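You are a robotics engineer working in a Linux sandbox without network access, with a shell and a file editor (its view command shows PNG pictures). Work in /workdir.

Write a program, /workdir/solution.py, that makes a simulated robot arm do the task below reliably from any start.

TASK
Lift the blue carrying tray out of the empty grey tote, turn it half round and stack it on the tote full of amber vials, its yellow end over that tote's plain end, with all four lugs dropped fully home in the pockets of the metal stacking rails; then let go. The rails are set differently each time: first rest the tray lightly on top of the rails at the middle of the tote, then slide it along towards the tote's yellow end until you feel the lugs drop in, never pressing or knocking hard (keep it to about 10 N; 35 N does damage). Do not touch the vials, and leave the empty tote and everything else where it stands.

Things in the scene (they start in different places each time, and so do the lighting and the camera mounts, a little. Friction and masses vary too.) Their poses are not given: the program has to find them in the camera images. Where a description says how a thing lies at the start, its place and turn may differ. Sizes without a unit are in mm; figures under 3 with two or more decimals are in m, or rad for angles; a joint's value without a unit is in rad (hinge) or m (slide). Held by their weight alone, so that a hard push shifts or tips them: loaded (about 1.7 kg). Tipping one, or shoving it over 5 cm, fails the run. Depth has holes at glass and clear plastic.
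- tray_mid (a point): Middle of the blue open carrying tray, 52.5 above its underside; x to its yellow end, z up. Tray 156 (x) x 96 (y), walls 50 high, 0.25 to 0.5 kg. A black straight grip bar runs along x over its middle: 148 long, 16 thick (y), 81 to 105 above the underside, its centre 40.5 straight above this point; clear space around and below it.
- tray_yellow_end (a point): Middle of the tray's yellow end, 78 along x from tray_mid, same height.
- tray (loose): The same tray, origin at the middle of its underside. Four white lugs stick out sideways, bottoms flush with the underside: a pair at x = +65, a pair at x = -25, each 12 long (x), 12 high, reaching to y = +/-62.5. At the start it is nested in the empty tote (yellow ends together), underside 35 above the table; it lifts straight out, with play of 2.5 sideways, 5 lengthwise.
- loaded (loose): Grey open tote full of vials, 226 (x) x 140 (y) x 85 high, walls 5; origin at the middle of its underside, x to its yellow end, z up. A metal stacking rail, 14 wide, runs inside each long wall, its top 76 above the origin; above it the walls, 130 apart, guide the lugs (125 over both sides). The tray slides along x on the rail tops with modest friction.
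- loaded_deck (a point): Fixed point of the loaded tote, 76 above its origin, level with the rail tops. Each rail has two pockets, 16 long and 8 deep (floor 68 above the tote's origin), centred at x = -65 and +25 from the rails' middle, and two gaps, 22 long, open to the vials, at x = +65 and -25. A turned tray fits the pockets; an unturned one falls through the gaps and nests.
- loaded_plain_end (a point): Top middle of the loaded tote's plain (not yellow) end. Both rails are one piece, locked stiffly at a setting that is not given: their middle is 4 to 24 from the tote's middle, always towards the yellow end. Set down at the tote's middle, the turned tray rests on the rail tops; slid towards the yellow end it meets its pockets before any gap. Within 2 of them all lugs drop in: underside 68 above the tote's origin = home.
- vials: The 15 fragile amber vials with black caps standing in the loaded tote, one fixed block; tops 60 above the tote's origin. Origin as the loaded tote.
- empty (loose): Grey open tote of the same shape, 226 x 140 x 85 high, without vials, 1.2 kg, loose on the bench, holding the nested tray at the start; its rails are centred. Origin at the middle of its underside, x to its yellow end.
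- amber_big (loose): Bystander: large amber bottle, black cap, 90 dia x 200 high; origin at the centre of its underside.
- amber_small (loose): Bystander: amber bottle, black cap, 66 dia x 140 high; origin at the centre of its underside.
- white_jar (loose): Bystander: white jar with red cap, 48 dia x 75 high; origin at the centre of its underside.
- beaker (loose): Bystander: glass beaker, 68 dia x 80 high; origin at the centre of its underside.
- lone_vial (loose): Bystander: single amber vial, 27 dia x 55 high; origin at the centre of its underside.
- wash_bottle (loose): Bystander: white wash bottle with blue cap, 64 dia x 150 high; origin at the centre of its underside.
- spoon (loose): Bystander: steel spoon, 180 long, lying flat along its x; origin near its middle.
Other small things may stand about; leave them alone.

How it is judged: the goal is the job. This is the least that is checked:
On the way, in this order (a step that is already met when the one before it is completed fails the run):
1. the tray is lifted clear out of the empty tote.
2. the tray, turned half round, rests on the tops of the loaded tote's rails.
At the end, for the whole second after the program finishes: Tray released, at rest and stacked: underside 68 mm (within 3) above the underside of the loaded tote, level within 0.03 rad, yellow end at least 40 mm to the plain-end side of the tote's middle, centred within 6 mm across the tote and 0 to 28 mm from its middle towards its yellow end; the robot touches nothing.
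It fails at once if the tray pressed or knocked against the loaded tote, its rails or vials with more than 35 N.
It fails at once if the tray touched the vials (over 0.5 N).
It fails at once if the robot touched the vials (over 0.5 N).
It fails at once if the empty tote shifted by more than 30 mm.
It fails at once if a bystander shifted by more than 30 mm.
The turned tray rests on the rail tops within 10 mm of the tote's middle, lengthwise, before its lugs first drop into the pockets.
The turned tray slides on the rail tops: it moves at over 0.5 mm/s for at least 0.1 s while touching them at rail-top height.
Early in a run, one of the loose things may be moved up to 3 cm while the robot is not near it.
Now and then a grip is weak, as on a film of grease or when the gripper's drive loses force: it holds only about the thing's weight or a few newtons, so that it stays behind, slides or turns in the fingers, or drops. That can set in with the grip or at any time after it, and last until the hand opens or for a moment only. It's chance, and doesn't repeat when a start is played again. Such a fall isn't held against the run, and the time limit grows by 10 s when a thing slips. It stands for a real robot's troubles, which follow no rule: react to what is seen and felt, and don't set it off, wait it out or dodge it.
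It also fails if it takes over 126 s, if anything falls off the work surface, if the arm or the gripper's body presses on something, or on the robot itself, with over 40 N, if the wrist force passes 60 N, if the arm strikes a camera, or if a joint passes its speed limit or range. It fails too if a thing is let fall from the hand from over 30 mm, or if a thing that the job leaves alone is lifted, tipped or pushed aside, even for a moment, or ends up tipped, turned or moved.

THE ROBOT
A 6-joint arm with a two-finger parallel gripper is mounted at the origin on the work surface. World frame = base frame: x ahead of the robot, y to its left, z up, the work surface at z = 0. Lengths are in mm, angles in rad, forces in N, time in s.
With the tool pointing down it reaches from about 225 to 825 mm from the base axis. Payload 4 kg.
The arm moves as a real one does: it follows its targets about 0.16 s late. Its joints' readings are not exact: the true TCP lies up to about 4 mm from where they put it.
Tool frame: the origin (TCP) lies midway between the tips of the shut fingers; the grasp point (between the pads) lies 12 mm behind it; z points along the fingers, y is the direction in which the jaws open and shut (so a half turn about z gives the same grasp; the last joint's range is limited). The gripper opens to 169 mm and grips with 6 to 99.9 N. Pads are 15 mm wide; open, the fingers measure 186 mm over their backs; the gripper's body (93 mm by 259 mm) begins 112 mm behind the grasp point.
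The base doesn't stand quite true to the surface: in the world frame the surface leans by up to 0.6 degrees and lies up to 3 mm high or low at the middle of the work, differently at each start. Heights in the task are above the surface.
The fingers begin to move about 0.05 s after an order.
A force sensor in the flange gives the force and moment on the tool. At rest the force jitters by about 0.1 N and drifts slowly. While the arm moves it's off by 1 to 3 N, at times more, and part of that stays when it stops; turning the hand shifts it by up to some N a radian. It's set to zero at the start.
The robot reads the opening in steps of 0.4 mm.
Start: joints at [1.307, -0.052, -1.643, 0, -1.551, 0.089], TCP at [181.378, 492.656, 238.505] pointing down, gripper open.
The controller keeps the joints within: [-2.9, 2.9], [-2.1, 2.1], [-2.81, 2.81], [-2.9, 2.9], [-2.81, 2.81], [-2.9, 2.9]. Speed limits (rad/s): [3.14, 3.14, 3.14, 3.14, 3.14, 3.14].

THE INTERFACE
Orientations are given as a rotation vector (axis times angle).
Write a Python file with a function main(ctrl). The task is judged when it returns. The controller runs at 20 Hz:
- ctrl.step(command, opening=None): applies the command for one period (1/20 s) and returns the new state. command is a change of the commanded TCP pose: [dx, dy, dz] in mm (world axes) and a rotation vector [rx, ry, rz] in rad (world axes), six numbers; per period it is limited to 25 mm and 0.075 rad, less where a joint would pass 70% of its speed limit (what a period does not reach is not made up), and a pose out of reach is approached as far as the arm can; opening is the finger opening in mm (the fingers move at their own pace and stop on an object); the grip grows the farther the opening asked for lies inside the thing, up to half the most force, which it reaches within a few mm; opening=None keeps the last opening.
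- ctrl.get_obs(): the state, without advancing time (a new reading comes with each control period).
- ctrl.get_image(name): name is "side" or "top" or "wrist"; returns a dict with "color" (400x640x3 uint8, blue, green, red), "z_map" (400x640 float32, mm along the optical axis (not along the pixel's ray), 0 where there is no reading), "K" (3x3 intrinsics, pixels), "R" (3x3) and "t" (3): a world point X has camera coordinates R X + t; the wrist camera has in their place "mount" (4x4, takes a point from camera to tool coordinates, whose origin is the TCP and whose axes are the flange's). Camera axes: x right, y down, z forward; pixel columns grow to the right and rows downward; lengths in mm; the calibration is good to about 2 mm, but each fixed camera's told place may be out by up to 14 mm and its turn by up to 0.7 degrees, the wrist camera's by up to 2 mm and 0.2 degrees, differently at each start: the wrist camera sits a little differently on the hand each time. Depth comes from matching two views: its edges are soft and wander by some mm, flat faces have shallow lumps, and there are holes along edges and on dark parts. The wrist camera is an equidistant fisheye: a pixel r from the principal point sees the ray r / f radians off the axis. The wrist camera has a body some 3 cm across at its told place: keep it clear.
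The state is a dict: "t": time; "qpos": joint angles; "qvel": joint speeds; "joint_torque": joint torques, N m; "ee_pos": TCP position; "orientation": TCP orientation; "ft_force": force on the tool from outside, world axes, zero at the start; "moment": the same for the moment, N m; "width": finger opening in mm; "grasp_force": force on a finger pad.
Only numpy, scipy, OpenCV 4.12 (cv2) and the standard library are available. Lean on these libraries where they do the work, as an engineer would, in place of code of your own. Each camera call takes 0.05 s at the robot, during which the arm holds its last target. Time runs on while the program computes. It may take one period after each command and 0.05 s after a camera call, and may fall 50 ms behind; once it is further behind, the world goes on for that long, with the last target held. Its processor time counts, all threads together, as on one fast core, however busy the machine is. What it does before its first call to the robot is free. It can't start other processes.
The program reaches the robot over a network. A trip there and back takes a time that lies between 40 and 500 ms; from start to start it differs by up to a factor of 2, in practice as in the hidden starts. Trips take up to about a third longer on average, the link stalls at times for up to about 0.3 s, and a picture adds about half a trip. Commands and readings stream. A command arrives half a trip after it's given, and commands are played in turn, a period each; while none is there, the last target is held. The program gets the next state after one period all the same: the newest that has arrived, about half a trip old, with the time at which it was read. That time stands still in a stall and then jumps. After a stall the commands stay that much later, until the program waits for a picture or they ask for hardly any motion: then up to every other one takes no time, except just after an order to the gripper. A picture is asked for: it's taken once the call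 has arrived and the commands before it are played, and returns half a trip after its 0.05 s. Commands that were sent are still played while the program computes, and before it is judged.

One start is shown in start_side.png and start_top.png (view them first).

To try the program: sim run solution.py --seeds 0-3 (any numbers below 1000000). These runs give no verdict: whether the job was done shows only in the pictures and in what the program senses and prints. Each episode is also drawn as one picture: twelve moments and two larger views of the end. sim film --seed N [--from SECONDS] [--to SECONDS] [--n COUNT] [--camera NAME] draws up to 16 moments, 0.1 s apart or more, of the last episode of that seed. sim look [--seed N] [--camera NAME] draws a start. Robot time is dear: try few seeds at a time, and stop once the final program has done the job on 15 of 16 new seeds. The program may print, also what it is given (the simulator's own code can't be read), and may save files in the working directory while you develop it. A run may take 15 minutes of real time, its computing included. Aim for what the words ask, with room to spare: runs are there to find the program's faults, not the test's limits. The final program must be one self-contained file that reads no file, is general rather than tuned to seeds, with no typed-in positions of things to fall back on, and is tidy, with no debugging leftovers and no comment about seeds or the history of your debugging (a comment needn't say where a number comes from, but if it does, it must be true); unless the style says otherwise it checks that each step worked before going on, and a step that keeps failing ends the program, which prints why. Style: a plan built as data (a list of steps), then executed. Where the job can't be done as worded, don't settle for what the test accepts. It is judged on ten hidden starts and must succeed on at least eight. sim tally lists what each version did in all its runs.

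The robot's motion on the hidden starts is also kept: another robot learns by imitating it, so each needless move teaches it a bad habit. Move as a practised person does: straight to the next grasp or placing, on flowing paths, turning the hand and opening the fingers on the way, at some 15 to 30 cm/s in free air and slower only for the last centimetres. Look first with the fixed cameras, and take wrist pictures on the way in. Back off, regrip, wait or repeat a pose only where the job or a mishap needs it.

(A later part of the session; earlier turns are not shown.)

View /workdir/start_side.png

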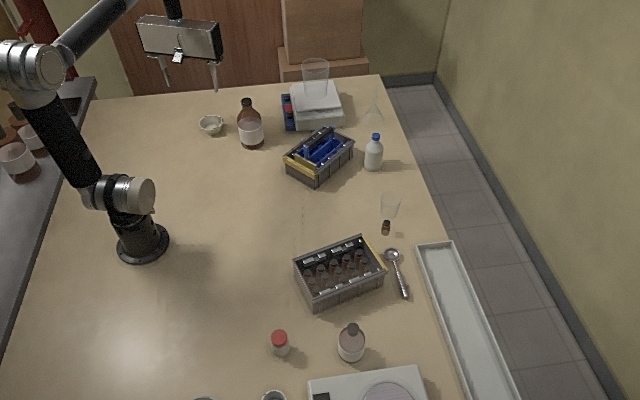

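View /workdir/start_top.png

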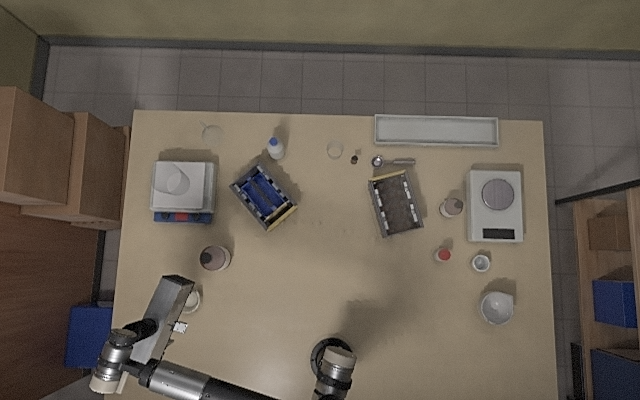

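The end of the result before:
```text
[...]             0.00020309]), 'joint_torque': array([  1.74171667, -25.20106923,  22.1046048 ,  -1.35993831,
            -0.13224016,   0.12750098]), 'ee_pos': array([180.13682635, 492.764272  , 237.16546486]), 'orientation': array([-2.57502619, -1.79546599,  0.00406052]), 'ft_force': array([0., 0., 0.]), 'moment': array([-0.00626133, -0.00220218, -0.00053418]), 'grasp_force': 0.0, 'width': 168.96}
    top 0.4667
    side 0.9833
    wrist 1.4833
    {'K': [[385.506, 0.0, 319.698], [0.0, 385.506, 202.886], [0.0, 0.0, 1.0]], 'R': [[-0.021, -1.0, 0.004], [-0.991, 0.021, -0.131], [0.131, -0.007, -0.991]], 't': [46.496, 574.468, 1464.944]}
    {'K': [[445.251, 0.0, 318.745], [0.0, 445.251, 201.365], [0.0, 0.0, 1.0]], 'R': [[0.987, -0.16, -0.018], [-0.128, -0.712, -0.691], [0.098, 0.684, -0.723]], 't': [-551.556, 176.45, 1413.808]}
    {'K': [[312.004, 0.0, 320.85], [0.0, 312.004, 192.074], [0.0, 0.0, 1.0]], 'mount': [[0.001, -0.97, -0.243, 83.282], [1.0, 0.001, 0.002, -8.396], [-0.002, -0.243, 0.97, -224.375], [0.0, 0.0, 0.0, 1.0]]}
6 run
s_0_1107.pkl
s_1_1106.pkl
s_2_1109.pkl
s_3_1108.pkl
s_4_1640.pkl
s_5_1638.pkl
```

```bash
cd /workdir; cat > view0.py <<'E'
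import numpy as np, cv2, pickle, glob
def cloud(im):
    K=im['K'];z=im['z_map'];v,u=np.mgrid[:400,:640]
    P=np.dstack([(u-K[0,2])/K[0,0]*z,(v-K[1,2])/K[1,1]*z,z])
    return (P-im['t'])@im['R']
rows=[]
for f in sorted(glob.glob('data/s_*'))[:3]:
    d=pickle.load(open(f,'rb'))
    r=[]
    for n,box in (('top',(190,120,480,280)),('side',(200,120,490,340))):
        im=d[n];W=cloud(im);h=cv2.applyColorMap(np.clip((W[...,2]+20)*255/150,0,255).astype('u1'),cv2.COLORMAP_JET);h[im['z_map']==0]=0
        for a in (im['color'],h):
            r.append(cv2.resize(a[box[1]:box[3],box[0]:box[2]],(580,400),interpolation=cv2.INTER_NEAREST))
    rows.append(np.hstack(r))
cv2.imwrite('pics/v.png',np.vstack(rows))
w=d['wrist'];h=cv2.applyColorMap(np.clip(w['z_map']*255/600,0,255).astype('u1'),cv2.COLORMAP_JET);h[w['z_map']==0]=0
cv2.imwrite('pics/w.png',np.hstack([w['color'],h]))
E
python view0.py
```

View /workdir/pics/v.png

View /workdir/pics/w.png

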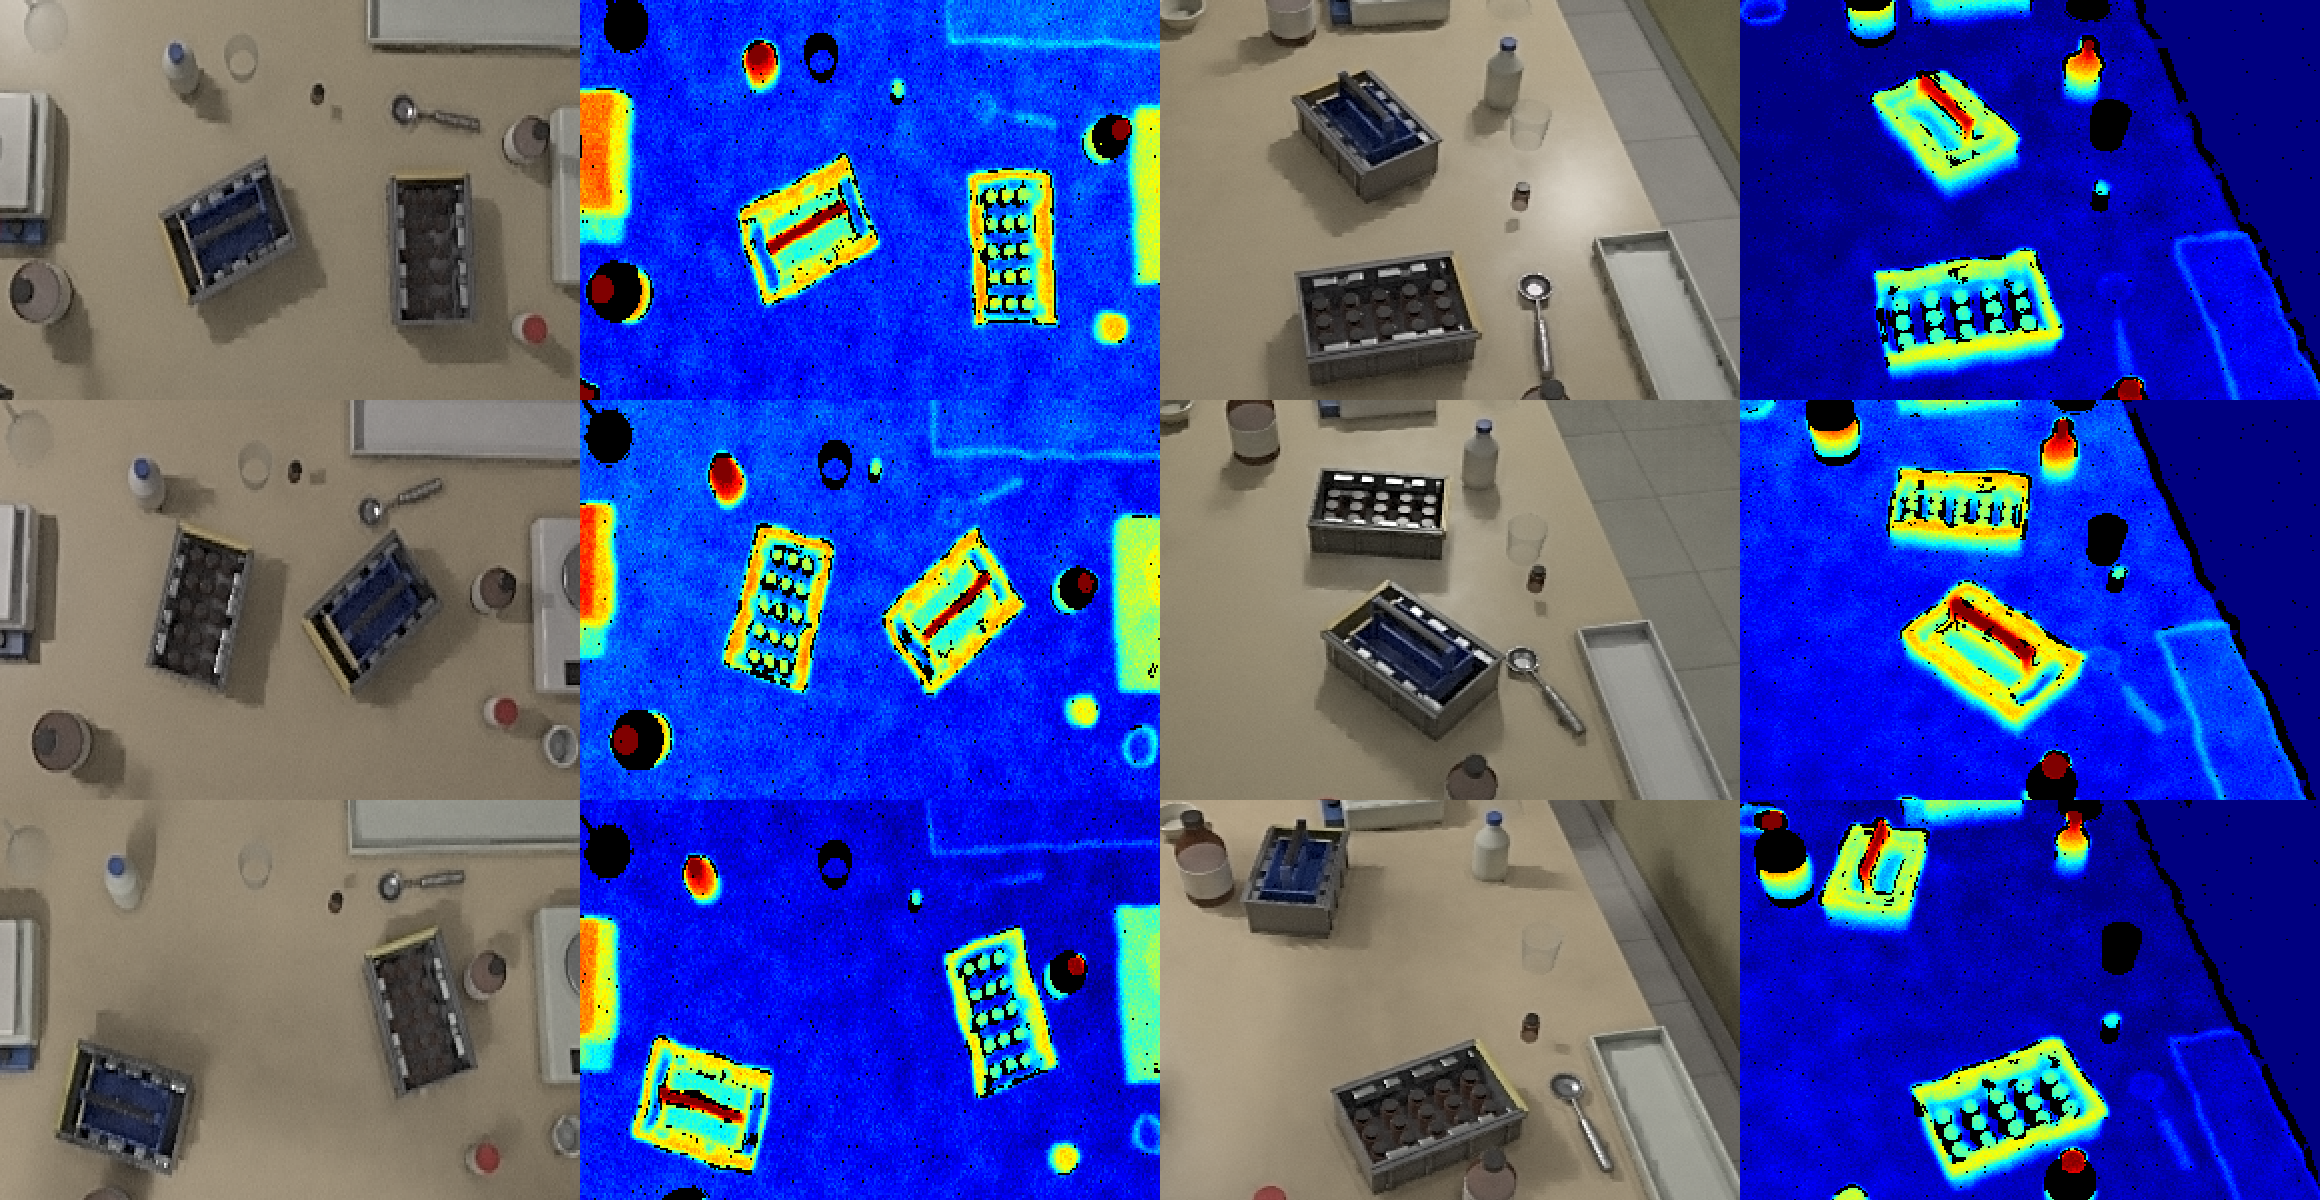

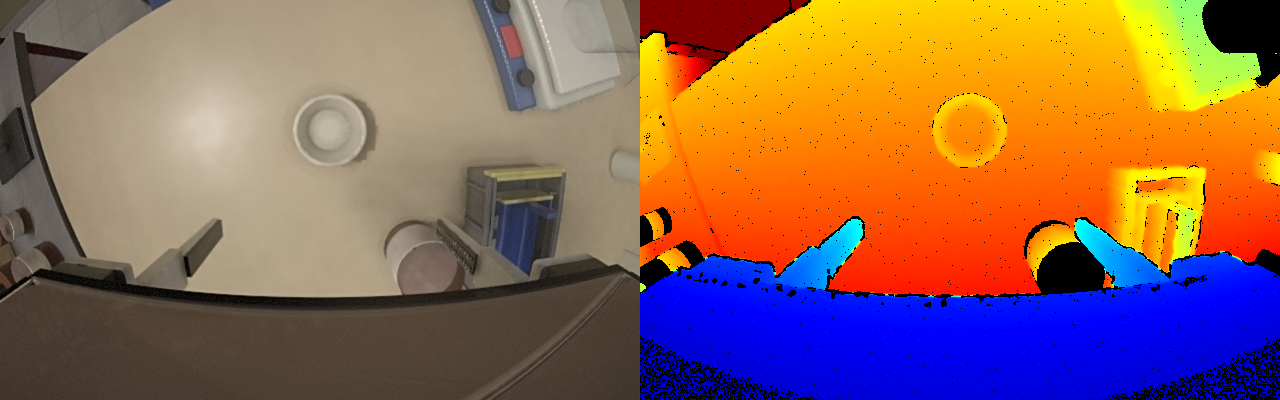

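```bash
cd /workdir; cat > coarse.py <<'E'
import numpy as np, cv2
from scipy.spatial.transform import Rotation as Rot
def cloud(im):
    K=im['K'];z=im['z_map'];v,u=np.mgrid[:400,:640]
    P=np.dstack([(u-K[0,2])/K[0,0]*z,(v-K[1,2])/K[1,1]*z,z])
    return (P-im['t'])@im['R']
def level(W,ok):
    P=W[ok]; P=P[(P[:,0]>100)&(P[:,0]<750)&(abs(P[:,1])<500)&(abs(P[:,2])<40)][::5]
    A=np.c_[P[:,:2],np.ones(len(P))];c=np.array([0,0,np.median(P[:,2])])
    for tol in (15,8,4,3):
        m=abs(A@c-P[:,2])<tol;c=np.linalg.lstsq(A[m],P[m,2],rcond=None)[0]
    return c
def find(im):
    W=cloud(im);ok=im['z_map']>0;c=level(W,ok)
    P=W[ok];C=im['color'][ok].astype(float);P[:,2]-=P[:,:2]@c[:2]+c[2]
    r=4;x0,y0=100,-600;n=(200,300)
    i=((P[:,0]-x0)/r).round().astype(int);j=((P[:,1]-y0)/r).round().astype(int)
    m=(i>=0)&(i<n[0])&(j>=0)&(j<n[1])
    H=np.full(n,-99,'f4');np.maximum.at(H,(i[m],j[m]),P[m,2])
    F=((H>62)&(H<98)).astype('f4');G=((H>-50)&(H<40)).astype('f4')
    g=np.arange(-40,41)*r;X,Y=np.meshgrid(g,g,indexing='ij')
    S=[]
    angs=np.arange(0,180,4)*np.pi/180
    for a in angs:
        u=X*np.cos(a)+Y*np.sin(a);v=-X*np.sin(a)+Y*np.cos(a)
        d=np.maximum(abs(u)-113,abs(v)-70)
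        rim=((d<0)&(d>-10)).astype('f4');out=((d>6)&(d<18)).astype('f4')
        S.append(cv2.filter2D(F-G,-1,rim/rim.sum()-out/out.sum(),borderType=0))
    S=np.array(S);res=[]
    for k in range(3):
        a,i,j=np.unravel_index(S.argmax(),S.shape);s=S[a,i,j]
        p=np.array([x0+i*r,y0+j*r]);a=angs[a]
        S[:,max(0,i-30):i+30,max(0,j-30):j+30]=-9
        u=(P[:,:2]-p)@[np.cos(a),np.sin(a)];v=(P[:,:2]-p)@[-np.sin(a),np.cos(a)]
        bar=((abs(u)<70)&(abs(v)<15)&(P[:,2]>115)).sum()
        yel=(C[:,1]+C[:,2])/2-C[:,0];yel/=C.sum(1)/3+10
        e=[yel[(abs(sg*u-110)<10)&(abs(v)<60)&(P[:,2]>55)].mean() for sg in (1,-1)]
        if e[1]>e[0]:a-=np.pi
        res.append((p,a,s,bar,e))
    return res,c
if __name__=='__main__':
    import glob,pickle,time
    for f in sorted(glob.glob('data/s_*')):
        t=time.time();r,c=find(pickle.load(open(f,'rb'))['top']);print(f,c,time.time()-t)
        for x in r:print('   ',x[0],np.degrees(x[1]).round(),x[2],x[3],np.round(x[4],2))
E
python coarse.py
for s in $(seq 10 25); do sim look --seed $s --camera top; done >/dev/null; ls pics
python - <<'E'
import cv2,numpy as np
im=[cv2.imread(f'/workdir/pics/look_{i}.png')[100:330,150:520] for i in range(5,21)]
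cv2.imwrite('/workdir/pics/v.png',np.vstack([np.hstack(im[i*4:i*4+4]) for i in range(4)]))
E
```

View /workdir/pics/v.png

```text
data/s_0_1107.pkl [ 0.00786288 -0.00525959  0.39175679] 0.22231698036193848
    [524 116] 116.0 1.0482066 124 [0.29 0.02]
    [ 512 -280] 4.0 1.0318242 0 [0.3  0.04]
    [656 544] 4.0 0.6260588 0 [ nan 0.11]
data/s_1_1106.pkl [0.00804457 0.00985767 1.25979971] 0.18117022514343262
    [ 588 -184] 128.0 1.0841521 98 [0.31 0.03]
    [596 148] -16.0 1.0839773 0 [0.13 0.32]
    [672 556] 4.0 0.59186035 0 [ nan 0.05]
data/s_2_1109.pkl [-0.01183633  0.00884525  3.24203753] 0.18548321723937988
    [428 320] 76.0 0.9874207 119 [0.31 0.05]
    [ 560 -248] 16.0 0.9792266 0 [0.26  nan]
    [648 572] 4.0 0.5546282 0 [ nan 0.05]
data/s_3_1108.pkl [-3.26820114e-03  8.18801361e-03  1.30959912e+01] 0.19324231147766113
    [496 -68] -144.0 1.1949786 121 [0.09 0.3 ]
    [476 280] -16.0 1.0783609 0 [0.07 0.27]
    [668 556] 176.0 0.6265498 0 [0.04  nan]
data/s_4_1640.pkl [-1.25160457e-03  9.49965554e-03 -7.80582900e+00] 0.18523907661437988
    [436 316] -148.0 1.0479567 131 [0.06 0.26]
    [ 560 -232] -8.0 1.033675 0 [0.08 0.28]
    [664 556] 0.0 0.60175246 0 [ nan 0.02]
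data/s_5_1638.pkl [-7.24428843e-03  2.08951146e-03 -4.44627015e+00] 0.17618823051452637
    [452 296] -16.0 1.057872 0 [0.04 0.28]
    [ 616 -216] 72.0 1.0145139 150 [0.3  0.02]
    [656 560] 0.0 0.5966673 0 [ nan 0.06]
look_1.png
look_10.png
look_11.png
look_12.png
look_13.png
look_14.png
look_15.png
look_16.png
look_17.png
look_18.png
look_19.png
look_2.png
look_20.png
look_3.png
look_4.png
look_5.png
look_6.png
look_7.png
look_8.png
look_9.png
v.png
w.png
/workdir/coarse.py:37: RuntimeWarning: Mean of empty slice.
  e=[yel[(abs(sg*u-110)<10)&(abs(v)<60)&(P[:,2]>55)].mean() for sg in (1,-1)]
numpy/_core/_methods.py:144: RuntimeWarning: invalid value encountered in scalar divide
  ret = ret.dtype.type(ret / rcount)
```

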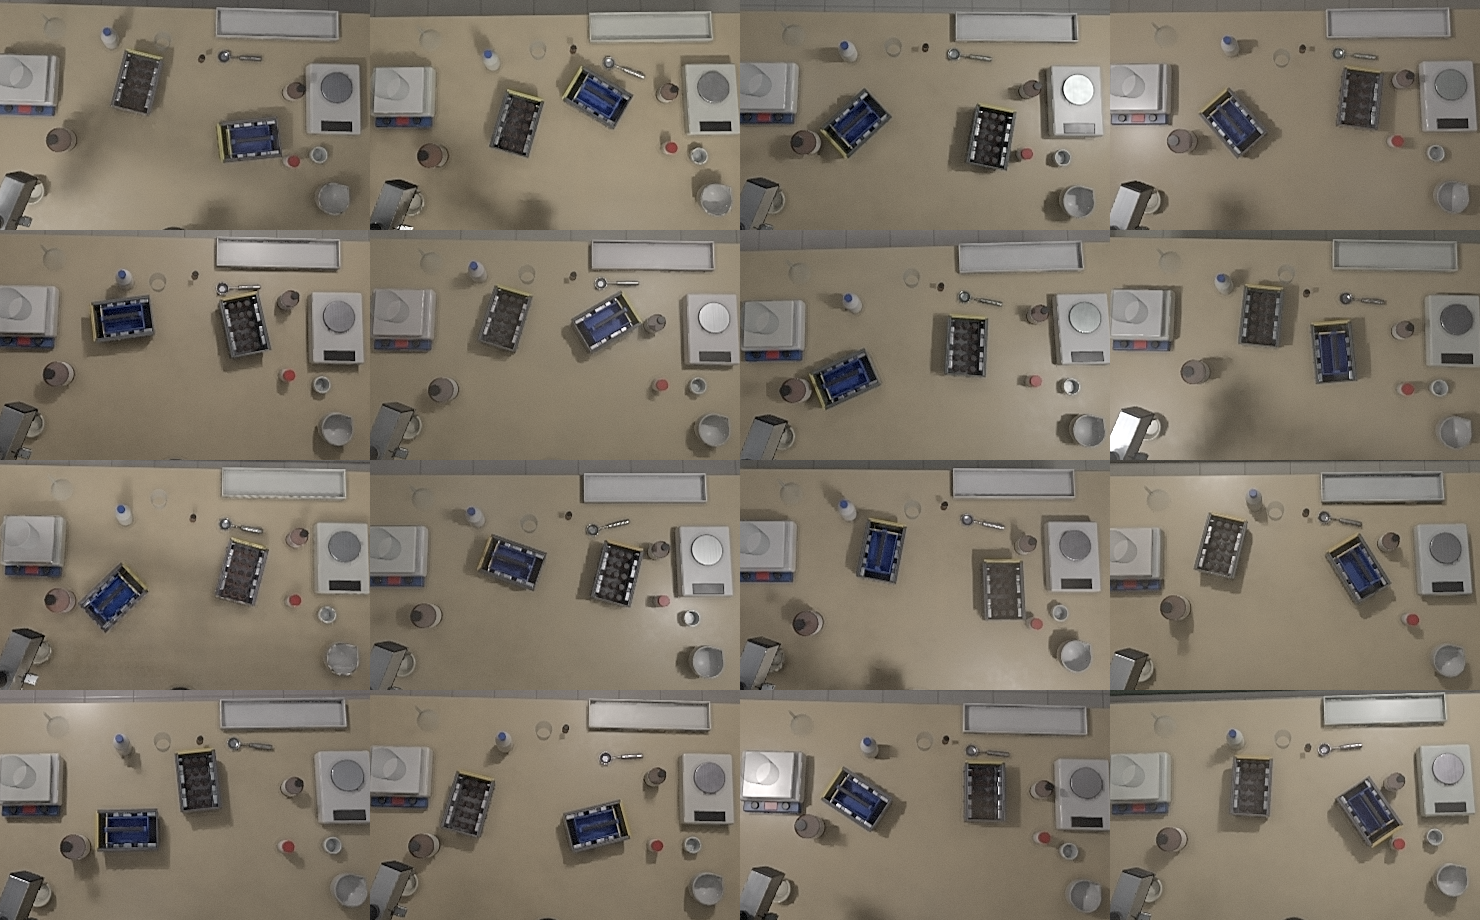

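```bash
cd /workdir; (cat coarse.py | sed '/^if __name__/,$d'; cat <<'E'
import pickle,os
def wrap(a):return (a+np.pi)%(2*np.pi)-np.pi
def down(y):return Rot.from_euler('z',y)*Rot.from_euler('x',np.pi)
def main(ctrl):
    o=ctrl.get_obs();log=[];pics=[]
    S={'p':o['ee_pos'].copy(),'R':Rot.from_rotvec(o['orientation'])}
    def step(p,R,op=None):
        o=ctrl.step(np.r_[p-S['p'],(R*S['R'].inv()).as_rotvec()],op);S['p']=p;S['R']=R
        log.append((p,R.as_rotvec(),o));return o
    def yaw():
        m=S['R'].as_matrix();return np.arctan2(m[1,0],m[0,0])
    def move(p,dy=0,op=None,v=200):
        p0=S['p'];y0=yaw();p=np.array(p,float)
        n=int(20*max(1.57*np.linalg.norm(p-p0)/v,1.57*abs(dy)/1.2,.4))
        for k in range(1,n+1):
            s=(1-np.cos(np.pi*k/n))/2;step(p0+s*(p-p0),down(y0+s*dy),op)
    def hold(n,op=None):
        for k in range(n):step(S['p'],S['R'],op)
    def pic(tag):
        hold(4);a=ctrl.get_obs();im=ctrl.get_image('wrist');b=ctrl.get_obs();hold(3);pics.append((tag,im,a,b,ctrl.get_obs()))
    top=ctrl.get_image('top');r,c=find(top);r=sorted(r[:2],key=lambda x:-x[3])
    (pe,ae),(pl,al)=r[0][:2],r[1][:2]
    q1=lambda p:np.arctan2(p[1],p[0])+np.arcsin(46.7/np.hypot(*p))
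    tgt=lambda p,a:q1(p)-wrap(q1(p)-a)
    hold(2)
    move([*pl,260],al-yaw(),60);pic('L260')
    move([*pl,200]);pic('L200')
    move([*pl,160]);pic('L160')
    move([*pl,240])
    ye=min((tgt(pe,ae),tgt(pe,ae+np.pi)),key=lambda y:abs(y-q1(pe)))
    move([*pe,240],ye-yaw());pic('E240')
    move([*pe,190]);pic('E190')
    move([*pe,160]);pic('E160')
    print(pe,ae,pl,al,ye,ctrl.get_obs()['qpos'])
    pickle.dump(dict(top=top,log=log,pics=pics,pe=pe,ae=ae,pl=pl,al=al),open('/workdir/data/p_%d_%d.pkl'%(pe[0],pe[1]),'wb'))
E
) > probe1.py; sim run probe1.py --seeds 0-2; ls data
```

```text
seed 0: ran (15.27 s, 0.17 s of it while the program computed)
  peaks (forces smoothed over 0.04 s; joint_speed as a share of its limit): {'wrist_N': 1.88, 'joint_speed': 0.3}
  printed:
    /workdir/probe1.py:37: RuntimeWarning: Mean of empty slice.
      e=[yel[(abs(sg*u-110)<10)&(abs(v)<60)&(P[:,2]>55)].mean() for sg in (1,-1)]
    numpy/_core/_methods.py:144: RuntimeWarning: invalid value encountered in scalar divide
      ret = ret.dtype.type(ret / rcount)
    [496 -68] -2.5132741228718345 [476 280] -0.2792526803190931 0.6283185307179585 [-0.0421197  -0.09419015 -1.82726875 -0.00368501 -1.40702431 -0.66992029]
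seed 1: ran (21.11 s, 0.17 s of it while the program computed)
  peaks (forces smoothed over 0.04 s; joint_speed as a share of its limit): {'wrist_N': 2.0, 'joint_speed': 0.17}
  printed:
    /workdir/probe1.py:37: RuntimeWarning: Mean of empty slice.
      e=[yel[(abs(sg*u-110)<10)&(abs(v)<60)&(P[:,2]>55)].mean() for sg in (1,-1)]
    numpy/_core/_methods.py:144: RuntimeWarning: invalid value encountered in scalar divide
      ret = ret.dtype.type(ret / rcount)
    [428 320] 1.3264502315156903 [ 560 -248] 0.2792526803190927 1.3264502315156905 [ 0.72782513 -0.01063935 -1.74690102 -0.00329741 -1.40359645 -0.59564786]
seed 2: ran (16.15 s, 0.18 s of it while the program computed)
  peaks (forces smoothed over 0.04 s; joint_speed as a share of its limit): {'wrist_N': 1.98, 'joint_speed': 0.13}
  printed:
    /workdir/probe1.py:37: RuntimeWarning: Mean of empty slice.
      e=[yel[(abs(sg*u-110)<10)&(abs(v)<60)&(P[:,2]>55)].mean() for sg in (1,-1)]
    numpy/_core/_methods.py:144: RuntimeWarning: invalid value encountered in scalar divide
      ret = ret.dtype.type(ret / rcount)
    [ 588 -184] 2.234021442552742 [596 148] -0.2792526803190931 -0.9075712110370521 [-0.22758549  0.19474236 -1.52714606 -0.00208555 -1.42272942  0.68041751]
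seed 0 drawn, picture: /workdir/pics/film_9_0.png
seed 1 drawn, picture: /workdir/pics/film_9_1.png
seed 2 drawn, picture: /workdir/pics/film_9_2.png
3 run
p_428_320.pkl
p_496_-68.pkl
p_588_-184.pkl
s_0_1107.pkl
s_1_1106.pkl
s_2_1109.pkl
s_3_1108.pkl
s_4_1640.pkl
s_5_1638.pkl
```

```bash
cd /workdir; cat > view1.py <<'E'
import numpy as np, cv2, pickle, glob
from scipy.spatial.transform import Rotation as Rot
np.set_printoptions(precision=2,suppress=True,linewidth=200)
rows=[]
for f in sorted(glob.glob('data/p_*')):
    d=pickle.load(open(f,'rb'))
    rows.append(np.hstack([p[1]['color'][:310] for p in d['pics'] if p[0] in('L260','L160','E190')]))
    for tag,im,a,b,c in d['pics']: print(tag,a['t'],b['t'],c['t'],a['ee_pos'],b['ee_pos'],c['ee_pos'],c['ft_force'])
cv2.imwrite('pics/v.png',np.vstack(rows))
for p,r,o in d['log'][:110]:
    print(round(o['t'],3),p,o['ee_pos']-p,(Rot.from_rotvec(o['orientation'])*Rot.from_rotvec(r).inv()).as_rotvec()*1000,o['ft_force'],round(o['width'],1))
E
python view1.py
```

View /workdir/pics/v.png

```text
L260 7.3333 7.8833 8.0167 [ 558.99 -243.19  260.04] [ 561.9  -248.91  260.26] [ 561.9  -248.93  260.25] [-5.82 -0.5   0.47]
L200 8.7083 9.2667 9.4167 [ 563.05 -249.38  242.66] [ 562.11 -248.93  200.53] [ 562.08 -248.92  200.38] [-5.85 -0.81  0.73]
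L160 10.0417 10.6167 10.7667 [ 562.19 -248.96  193.65] [ 562.07 -248.91  160.28] [ 562.05 -248.91  160.2 ] [-5.5  -0.87  0.48]
E240 16.1 16.625 16.8083 [432.04 310.27 240.18] [429.97 318.93 240.22] [429.96 318.97 240.22] [0.56 0.39 0.23]
E190 17.3917 18.0167 18.175 [431.64 320.53 232.13] [430.05 319.13 190.3 ] [429.99 319.07 190.18] [0.63 0.61 0.65]
E160 18.7583 19.3167 19.4 [430.12 319.19 187.86] [429.98 319.08 160.42] [430.   319.09 160.39] [0.95 0.58 0.47]
L260 3.675 4.175 4.3417 [469.12 284.   259.54] [476.84 279.31 260.2 ] [476.61 279.75 260.21] [  7.51 -10.62  -0.44]
L200 4.975 5.4667 5.65 [477.85 279.73 239.07] [477.19 279.22 200.58] [477.12 279.17 200.32] [  7.69 -10.7    0.41]
L160 6.2583 6.7167 6.9083 [477.32 279.31 185.28] [477.1  279.16 160.39] [477.08 279.15 160.29] [  7.53 -10.45   0.15]
E240 10.4 10.9417 11.0417 [493.78 -58.64 240.36] [496.82 -68.78 240.2 ] [497.   -68.26 240.19] [ 4.77 -2.43 -0.15]
E190 11.6833 12.2333 12.375 [498.73 -69.09 229.69] [497.2  -69.07 190.41] [497.13 -69.06 190.26] [ 4.82 -2.3  -0.12]
E160 12.9583 13.4333 13.625 [497.37 -69.07 183.04] [497.09 -68.96 160.41] [497.11 -68.96 160.33] [ 4.43 -2.82  0.22]
L260 4.9917 5.475 5.6167 [593.17 150.34 259.99] [596.93 147.72 260.25] [596.66 148.78 260.23] [-3.69 -0.7   0.2 ]
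L200 6.2667 6.75 6.9 [598.02 147.43 235.07] [597.32 147.19 200.55] [597.23 147.16 200.32] [-2.96 -1.19  0.33]
L160 7.4917 7.9583 8.0833 [597.54 147.17 187.65] [597.22 147.07 160.4 ] [597.23 147.07 160.33] [-3.29 -1.15  0.52]
E240 11.5167 12.0 12.0917 [ 589.27 -174.18  240.11] [ 589.25 -184.54  240.25] [ 589.48 -183.86  240.26] [-4.03 -0.31  0.03]
E190 12.7167 13.175 13.2667 [ 590.37 -185.31  228.62] [ 589.23 -185.07  190.42] [ 589.26 -185.07  190.27] [-4.34 -0.32  0.31]
E160 13.8917 14.425 14.55 [ 589.34 -185.1   182.99] [ 589.2  -185.06  160.43] [ 589.19 -185.06  160.38] [-4.22 -0.11  0.16]
0.55 [180.24 493.61 238.3 ] [-0.04  0.05  0.04] [ 0.07 -0.02  0.11] [ 0.   -0.2   0.19] 169.0
0.6 [180.24 493.61 238.3 ] [-0.05  0.05  0.04] [ 0.08 -0.02  0.12] [ 0.12 -0.21 -0.41] 169.0
0.642 [180.39 493.49 238.3 ] [-0.19  0.17  0.03] [2.57 2.96 0.64] [ 0.12 -0.13  0.02] 169.0
0.692 [180.83 493.13 238.33] [-0.62  0.53  0.01] [2.58 2.95 2.2 ] [ 0.16  0.1  -0.2 ] 169.0
0.742 [181.55 492.52 238.37] [-1.35  1.13 -0.03] [2.59 2.95 4.82] [0.12 0.38 0.04] 169.0
0.792 [182.57 491.68 238.42] [-2.37  1.98 -0.08] [2.59 2.95 8.48] [-0.   -0.16  0.11] 169.0
0.842 [183.87 490.6  238.49] [-3.67  3.06 -0.15] [ 2.59  2.94 13.16] [0.16 0.16 0.04] 169.0
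0.892 [185.46 489.28 238.57] [-5.25  4.38 -0.23] [ 2.6   2.93 18.88] [ 0.03 -0.05  0.19] 169.0
0.942 [187.33 487.72 238.67] [-7.14  5.94 -0.33] [ 2.61  2.92 25.67] [ 0.02  0.02 -0.13] 166.1
0.992 [189.48 485.93 238.78] [-9.11  7.76 -0.3 ] [ 2.56  2.07 33.07] [ 0.21 -0.01 -0.12] 157.0
1.0 [191.91 483.91 238.91] [-11.48   9.79  -0.39] [ 2.53  1.79 41.72] [-0.26  0.14  0.38] 155.2
1.05 [194.61 481.67 239.05] [-13.83  11.92  -0.4 ] [ 2.01  0.37 50.81] [ 0.39 -0.2   0.19] 143.6
1.15 [197.59 479.19 239.2 ] [-16.28  13.75  -0.34] [ 0.45 -1.22 59.59] [-0.43 -0.66  0.59] 119.0
1.192 [200.83 476.5  239.37] [-19.27  16.19  -0.2 ] [ 0.42 -1.76 69.97] [-0.4  -0.71  0.44] 108.4
1.25 [204.33 473.59 239.55] [-21.6   18.48   0.29] [ 1.01 -2.33 79.47] [-0.17  0.27 -0.19] 93.6
1.3 [208.1  470.46 239.75] [-23.72  20.74   0.66] [ 1.51 -3.02 88.16] [-0.65  0.11  0.09] 81.0
1.35 [212.11 467.12 239.96] [-25.92  22.66   0.6 ] [ 1.36 -3.21 96.47] [-0.86  0.31 -0.36] 69.0
1.375 [216.37 463.58 240.18] [-29.17  25.31   0.33] [  1.03  -3.22 108.28] [ 0.  -0.2 -0.4] 65.1
1.417 [220.86 459.84 240.42] [-31.81  27.37  -0.04] [  0.41  -3.16 118.  ] [ 0.13 -0.17 -1.28] 62.3
1.492 [225.6  455.91 240.66] [-32.7   27.87  -0.53] [ -0.62  -3.01 121.58] [-0.24  0.15 -0.52] 60.5
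1.533 [230.56 451.79 240.92] [-35.27  29.89  -0.88] [ -1.11  -2.93 131.02] [-0.31  0.32 -0.97] 60.2
1.583 [235.74 447.48 241.19] [-37.36  31.52  -1.19] [ -1.57  -2.83 138.74] [-0.89  0.43  0.04] 60.2
1.642 [241.13 443.   241.48] [-38.84  32.67  -1.45] [ -1.98  -2.73 144.27] [-0.15 -0.3  -0.34] 60.2
1.683 [246.73 438.34 241.77] [-41.45  34.79  -1.67] [ -2.21  -2.66 153.79] [-0.86 -0.08 -0.49] 59.8
1.708 [252.53 433.52 242.07] [-45.38  38.03  -1.92] [ -2.35  -2.61 167.99] [-0.62  0.03 -0.8 ] 59.8
1.792 [258.51 428.55 242.38] [-44.71  37.42  -1.99] [ -2.63  -2.51 165.73] [-0.97 -0.09 -0.47] 59.8
1.833 [264.68 423.42 242.7 ] [-47.31  39.56  -2.16] [ -2.75  -2.45 175.16] [ 0.11 -0.25 -0.57] 59.8
1.883 [271.02 418.15 243.04] [-49.16  41.09  -2.29] [ -2.86  -2.38 181.89] [-0.55 -0.05  0.5 ] 59.8
1.95 [277.52 412.74 243.37] [-49.35  41.23  -2.33] [ -2.97  -2.29 182.58] [-1.55  0.04 -0.25] 59.8
1.992 [284.18 407.21 243.72] [-51.85  43.3   -2.47] [ -3.05  -2.22 191.62] [-1.51  0.37 -0.54] 59.8
2.042 [290.99 401.55 244.08] [-53.48  44.65  -2.57] [ -3.13  -2.15 197.48] [-0.78 -0.46 -0.08] 59.8
2.1 [297.93 395.78 244.44] [-54.1   45.18  -2.61] [ -3.2   -2.08 199.77] [-0.52 -0.22 -0.35] 59.8
2.15 [304.99 389.91 244.81] [-55.54  46.37  -2.69] [ -3.27  -2.01 204.96] [-1.08 -0.69 -0.36] 59.8
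2.2 [312.18 383.94 245.18] [-56.9   47.51  -2.77] [ -3.33  -1.94 209.85] [-1.23  0.24 -0.52] 59.8
2.25 [319.46 377.88 245.56] [-58.17  48.58  -2.83] [ -3.39  -1.87 214.48] [-1.77 -0.71  0.07] 59.8
2.3 [326.85 371.74 245.95] [-59.37  49.58  -2.9 ] [ -3.44  -1.79 218.85] [-0.33 -0.38  0.03] 59.8
2.35 [334.32 365.53 246.34] [-60.47  50.51  -2.95] [ -3.49  -1.72 222.91] [-0.77  0.17 -0.05] 59.8
2.4 [341.87 359.26 246.73] [-61.5   51.36  -3.  ] [ -3.53  -1.64 226.66] [-1.52 -0.13  0.34] 59.8
2.45 [349.48 352.93 247.13] [-62.43  52.15  -3.05] [ -3.57  -1.57 230.06] [-1.17 -0.44 -0.22] 59.8
2.5 [357.14 346.56 247.53] [-63.28  52.85  -3.09] [ -3.62  -1.49 233.15] [-1.2  -0.69 -0.23] 59.8
2.525 [364.85 340.15 247.93] [-67.53  56.39  -3.31] [ -3.65  -1.42 248.46] [-1.3  -0.69  0.26] 59.8
2.575 [372.59 333.72 248.34] [-68.25  57.    -3.34] [ -3.69  -1.35 251.09] [-1.06 -0.39  1.03] 59.8
2.65 [380.35 327.27 248.74] [-65.37  54.37  -3.43] [ -4.06  -0.98 240.37] [-1.12 -0.15 -0.29] 59.8
2.683 [388.12 320.81 249.15] [-68.41  56.64  -3.85] [ -4.42  -0.58 250.88] [-1.86 -0.5  -0.14] 59.8
2.717 [395.9  314.34 249.55] [-71.45  58.81  -4.25] [ -4.75  -0.21 261.23] [-1.27 -0.26 -0.74] 59.8
2.775 [403.66 307.89 249.96] [-70.97  57.53  -4.66] [ -5.32   0.46 257.96] [-1.1   0.15 -1.23] 59.8
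2.825 [411.4  301.46 250.36] [-71.49  57.4   -4.77] [ -5.55   0.79 258.75] [-2.58 -1.1  -1.06] 59.8
2.883 [419.11 295.05 250.77] [-70.47  56.38  -4.65] [ -5.41   0.78 254.59] [-2.23 -0.14 -0.35] 59.8
2.95 [426.77 288.68 251.17] [-68.01  54.27  -4.44] [ -5.28   0.77 245.36] [-1.66 -1.43  0.3 ] 59.8
3.0 [434.38 282.35 251.56] [-67.96  54.2   -4.39] [ -5.22   0.83 244.95] [-1.33 -1.32  0.68] 59.8
3.05 [441.93 276.08 251.96] [-67.81  54.07  -4.35] [ -5.18   0.92 244.18] [-1.55 -1.8   0.35] 59.8
3.083 [449.4  269.87 252.35] [-70.14  56.    -4.45] [ -5.16   1.   252.4 ] [-1.3  -0.92 -0.03] 59.8
3.133 [456.78 263.73 252.73] [-69.8   55.7   -4.42] [ -5.15   1.1  250.94] [-1.46 -0.9   0.49] 59.8
3.192 [464.07 257.67 253.11] [-68.08  54.25  -4.31] [ -5.14   1.23 244.41] [-2.11 -1.22 -0.07] 59.8
3.25 [471.25 251.7  253.49] [-66.26  52.73  -4.2 ] [ -5.13   1.34 237.55] [-2.13 -1.48  0.07] 59.8
3.3 [478.32 245.83 253.86] [-65.64  52.2   -4.15] [ -5.12   1.45 235.02] [-1.66 -1.89  0.29] 59.8
3.35 [485.26 240.06 254.22] [-64.93  51.59  -4.11] [ -5.11   1.58 232.14] [-1.13 -1.93  0.57] 59.8
3.4 [492.06 234.4  254.57] [-64.12  50.91  -4.05] [ -5.09   1.68 228.92] [-2.03 -1.09  0.1 ] 59.8
3.45 [498.72 228.87 254.92] [-63.22  50.15  -3.99] [ -5.07   1.79 225.35] [-2.4  -0.52  0.1 ] 59.8
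3.492 [505.22 223.46 255.26] [-63.48  50.35  -3.99] [ -5.06   1.89 226.  ] [-2.6  -1.31  0.04] 59.8
3.55 [511.56 218.19 255.59] [-61.16  48.4   -3.86] [ -5.05   2.02 217.23] [-1.58 -0.93  0.15] 59.8
3.6 [517.73 213.06 255.91] [-60.    47.42  -3.78] [ -5.03   2.12 212.69] [-2.45 -1.3   0.38] 59.8
3.625 [523.72 208.09 256.23] [-62.36  49.38  -3.9 ] [ -5.01   2.19 221.  ] [-2.44 -2.2  -0.14] 59.8
3.675 [529.52 203.27 256.53] [-60.97  48.2   -3.82] [ -5.     2.3  215.63] [-2.68 -2.34  0.44] 59.8
3.692 [535.11 198.61 256.82] [-64.2   50.88  -3.98] [ -4.97   2.36 227.13] [-2.36 -1.57  0.61] 59.8
3.742 [540.51 194.13 257.1 ] [-62.57  49.51  -3.88] [ -4.95   2.45 220.85] [-2.31 -1.75  0.06] 59.8
3.842 [545.69 189.82 257.37] [-54.07  42.4   -3.41] [ -4.93   2.58 189.45] [-2.85 -0.99  0.87] 59.8
3.892 [550.65 185.7  257.63] [-52.38  41.01  -3.29] [ -4.92   2.68 183.26] [-2.64 -0.92  0.18] 59.8
3.933 [555.38 181.77 257.88] [-51.54  40.52  -3.13] [ -4.82   2.55 181.05] [-2.08 -0.91  0.14] 59.8
4.0 [559.88 178.03 258.11] [-47.23  37.46  -2.66] [ -4.6    2.16 167.27] [-1.97 -0.51  0.04] 59.8
4.05 [564.14 174.49 258.34] [-45.08  36.04  -2.41] [ -4.47   1.94 160.78] [-1.44 -1.98 -0.42] 59.8
4.1 [568.15 171.15 258.55] [-42.91  34.54  -2.21] [ -4.39   1.82 154.13] [-2.45 -1.83 -0.27] 59.8
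4.15 [571.91 168.03 258.74] [-40.73  32.94  -2.05] [ -4.33   1.79 147.34] [-3.55 -1.13 -0.02] 59.8
4.2 [575.41 165.11 258.93] [-38.52  31.24  -1.92] [ -4.31   1.8  140.23] [-3.27 -0.84  0.32] 59.8
4.233 [578.66 162.42 259.09] [-38.08  30.93  -1.9 ] [ -4.3    1.82 139.09] [-3.16 -1.15  0.22] 59.8
4.283 [581.63 159.95 259.25] [-35.72  28.99  -1.77] [ -4.29   1.85 131.11] [-2.05 -0.64  0.23] 59.8
4.333 [584.33 157.7  259.39] [-33.32  26.95  -1.65] [ -4.28   1.89 122.83] [-1.97 -1.14 -0.17] 59.8
4.367 [586.76 155.68 259.52] [-32.48  26.19  -1.61] [ -4.27   1.92 119.95] [-3.42 -1.28 -0.03] 59.8
4.417 [588.92 153.89 259.63] [-29.92  23.9   -1.48] [ -4.26   1.94 110.83] [-3.64 -1.58  0.07] 59.8
4.5 [590.79 152.33 259.73] [-24.59  19.36  -1.2 ] [-4.25  1.99 91.8 ] [-4.    0.07  0.74] 59.8
4.55 [592.38 151.01 259.81] [-22.27  17.61  -1.06] [-4.23  1.96 83.75] [-2.85 -1.   -0.13] 59.8
4.6 [593.68 149.93 259.88] [-19.92  15.78  -0.92] [-4.23  1.96 75.49] [-2.77 -1.45  0.07] 59.8
4.65 [594.69 149.09 259.93] [-17.57  14.    -0.79] [-4.03  2.03 67.12] [-2.83 -1.88  0.21] 59.8
4.7 [595.42 148.48 259.97] [-15.19  12.19  -0.67] [-3.81  2.09 58.61] [-2.99 -1.68  0.46] 59.8
4.75 [595.85 148.12 259.99] [-12.76  10.31  -0.54] [-3.67  2.13 49.95] [-3.12 -1.03 -0.18] 59.8
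4.792 [596. 148. 260.] [-10.72   8.7   -0.43] [-3.58  2.16 42.65] [-2.63 -0.82 -0.  ] 59.8
4.842 [596. 148. 260.] [-8.34  6.8  -0.3 ] [-3.49  2.19 34.13] [-2.92 -0.44 -0.01] 59.8
4.892 [596. 148. 260.] [-6.23  5.1  -0.19] [-3.43  2.21 26.55] [-3.   -1.76 -0.03] 59.8
4.942 [596. 148. 260.] [-4.39  3.62 -0.09] [-3.37  2.22 19.96] [-3.1  -1.44  0.06] 59.8
4.992 [596. 148. 260.] [-2.83  2.34 -0.01] [-3.32  2.23 14.34] [-3.5  -1.04 -0.59] 59.8
5.517 [596. 148. 260.] [0.86 0.02 0.25] [-3.12  2.27  1.59] [-3.71 -1.2   0.45] 59.8
5.558 [596. 148. 260.] [0.77 0.38 0.25] [-3.12  2.27  2.2 ] [-3.71 -1.04  0.44] 59.8
5.617 [596. 148. 260.] [0.66 0.78 0.23] [-2.76  2.39  2.7 ] [-3.69 -0.7   0.2 ] 59.8
5.667 [596.   148.   258.19] [0.73 0.48 2.04] [-2.79  2.39  2.21] [-3.3  -1.6  -0.11] 59.8
5.708 [596.   148.   252.98] [0.78 0.3  7.24] [-2.78  2.4   1.92] [-3.03 -1.41  0.4 ] 59.8
5.758 [596. 148. 245.] [ 0.84  0.06 15.23] [-2.79  2.39  1.51] [-3.12 -1.19  0.36] 59.8
5.808 [596.   148.   235.21] [ 0.89 -0.16 25.02] [-2.78  2.39  1.15] [-3.28 -1.22  0.28] 59.8
5.875 [596.   148.   224.79] [ 0.96 -0.41 35.43] [-2.79  2.4   0.73] [-3.31 -1.19  0.37] 59.8
5.917 [596. 148. 215.] [ 0.99 -0.53 45.23] [-2.79  2.39  0.53] [-3.46 -1.16  0.36] 59.8
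5.967 [596.   148.   207.02] [ 1.02 -0.65 53.2 ] [-2.79  2.4   0.32] [-3.43 -1.25  0.23] 59.8
6.025 [596.   148.   201.81] [ 1.04 -0.75 58.42] [-2.79  2.4   0.16] [-3.19 -1.03  0.37] 59.8
6.067 [596. 148. 200.] [ 1.2  -0.77 60.06] [-2.66  1.91  0.07] [-3.67 -1.13  2.3 ] 59.8
6.117 [596. 148. 200.] [ 1.72 -0.64 57.47] [-2.29  0.8   0.  ] [-3.53 -1.34  2.41] 59.8
6.133 [596. 148. 200.] [ 1.93 -0.58 55.88] [-2.14  0.37 -0.  ] [-3.22 -1.53  2.07] 59.8
6.183 [596. 148. 200.] [ 2.39 -0.45 49.47] [-1.85 -0.5  -0.1 ] [-3.   -0.52  1.66] 59.8
6.267 [596. 148. 200.] [ 2.02 -0.57 35.07] [-2.18  0.55 -0.13] [-2.98 -2.64  0.64] 59.8
6.8 [596. 148. 200.] [ 1.29 -0.81  0.45] [-2.68  2.1  -0.16] [-2.76 -1.27  0.11] 59.8
6.85 [596. 148. 200.] [ 1.26 -0.82  0.38] [-2.7   2.16 -0.15] [-2.81 -1.54  0.59] 59.8
6.9 [596. 148. 200.] [ 1.23 -0.84  0.32] [-2.73  2.23 -0.15] [-2.96 -1.19  0.33] 59.8
6.95 [596.   148.   198.48] [ 1.21 -0.84  1.79] [-2.75  2.29 -0.16] [-2.87 -1.22  0.1 ] 59.8
```

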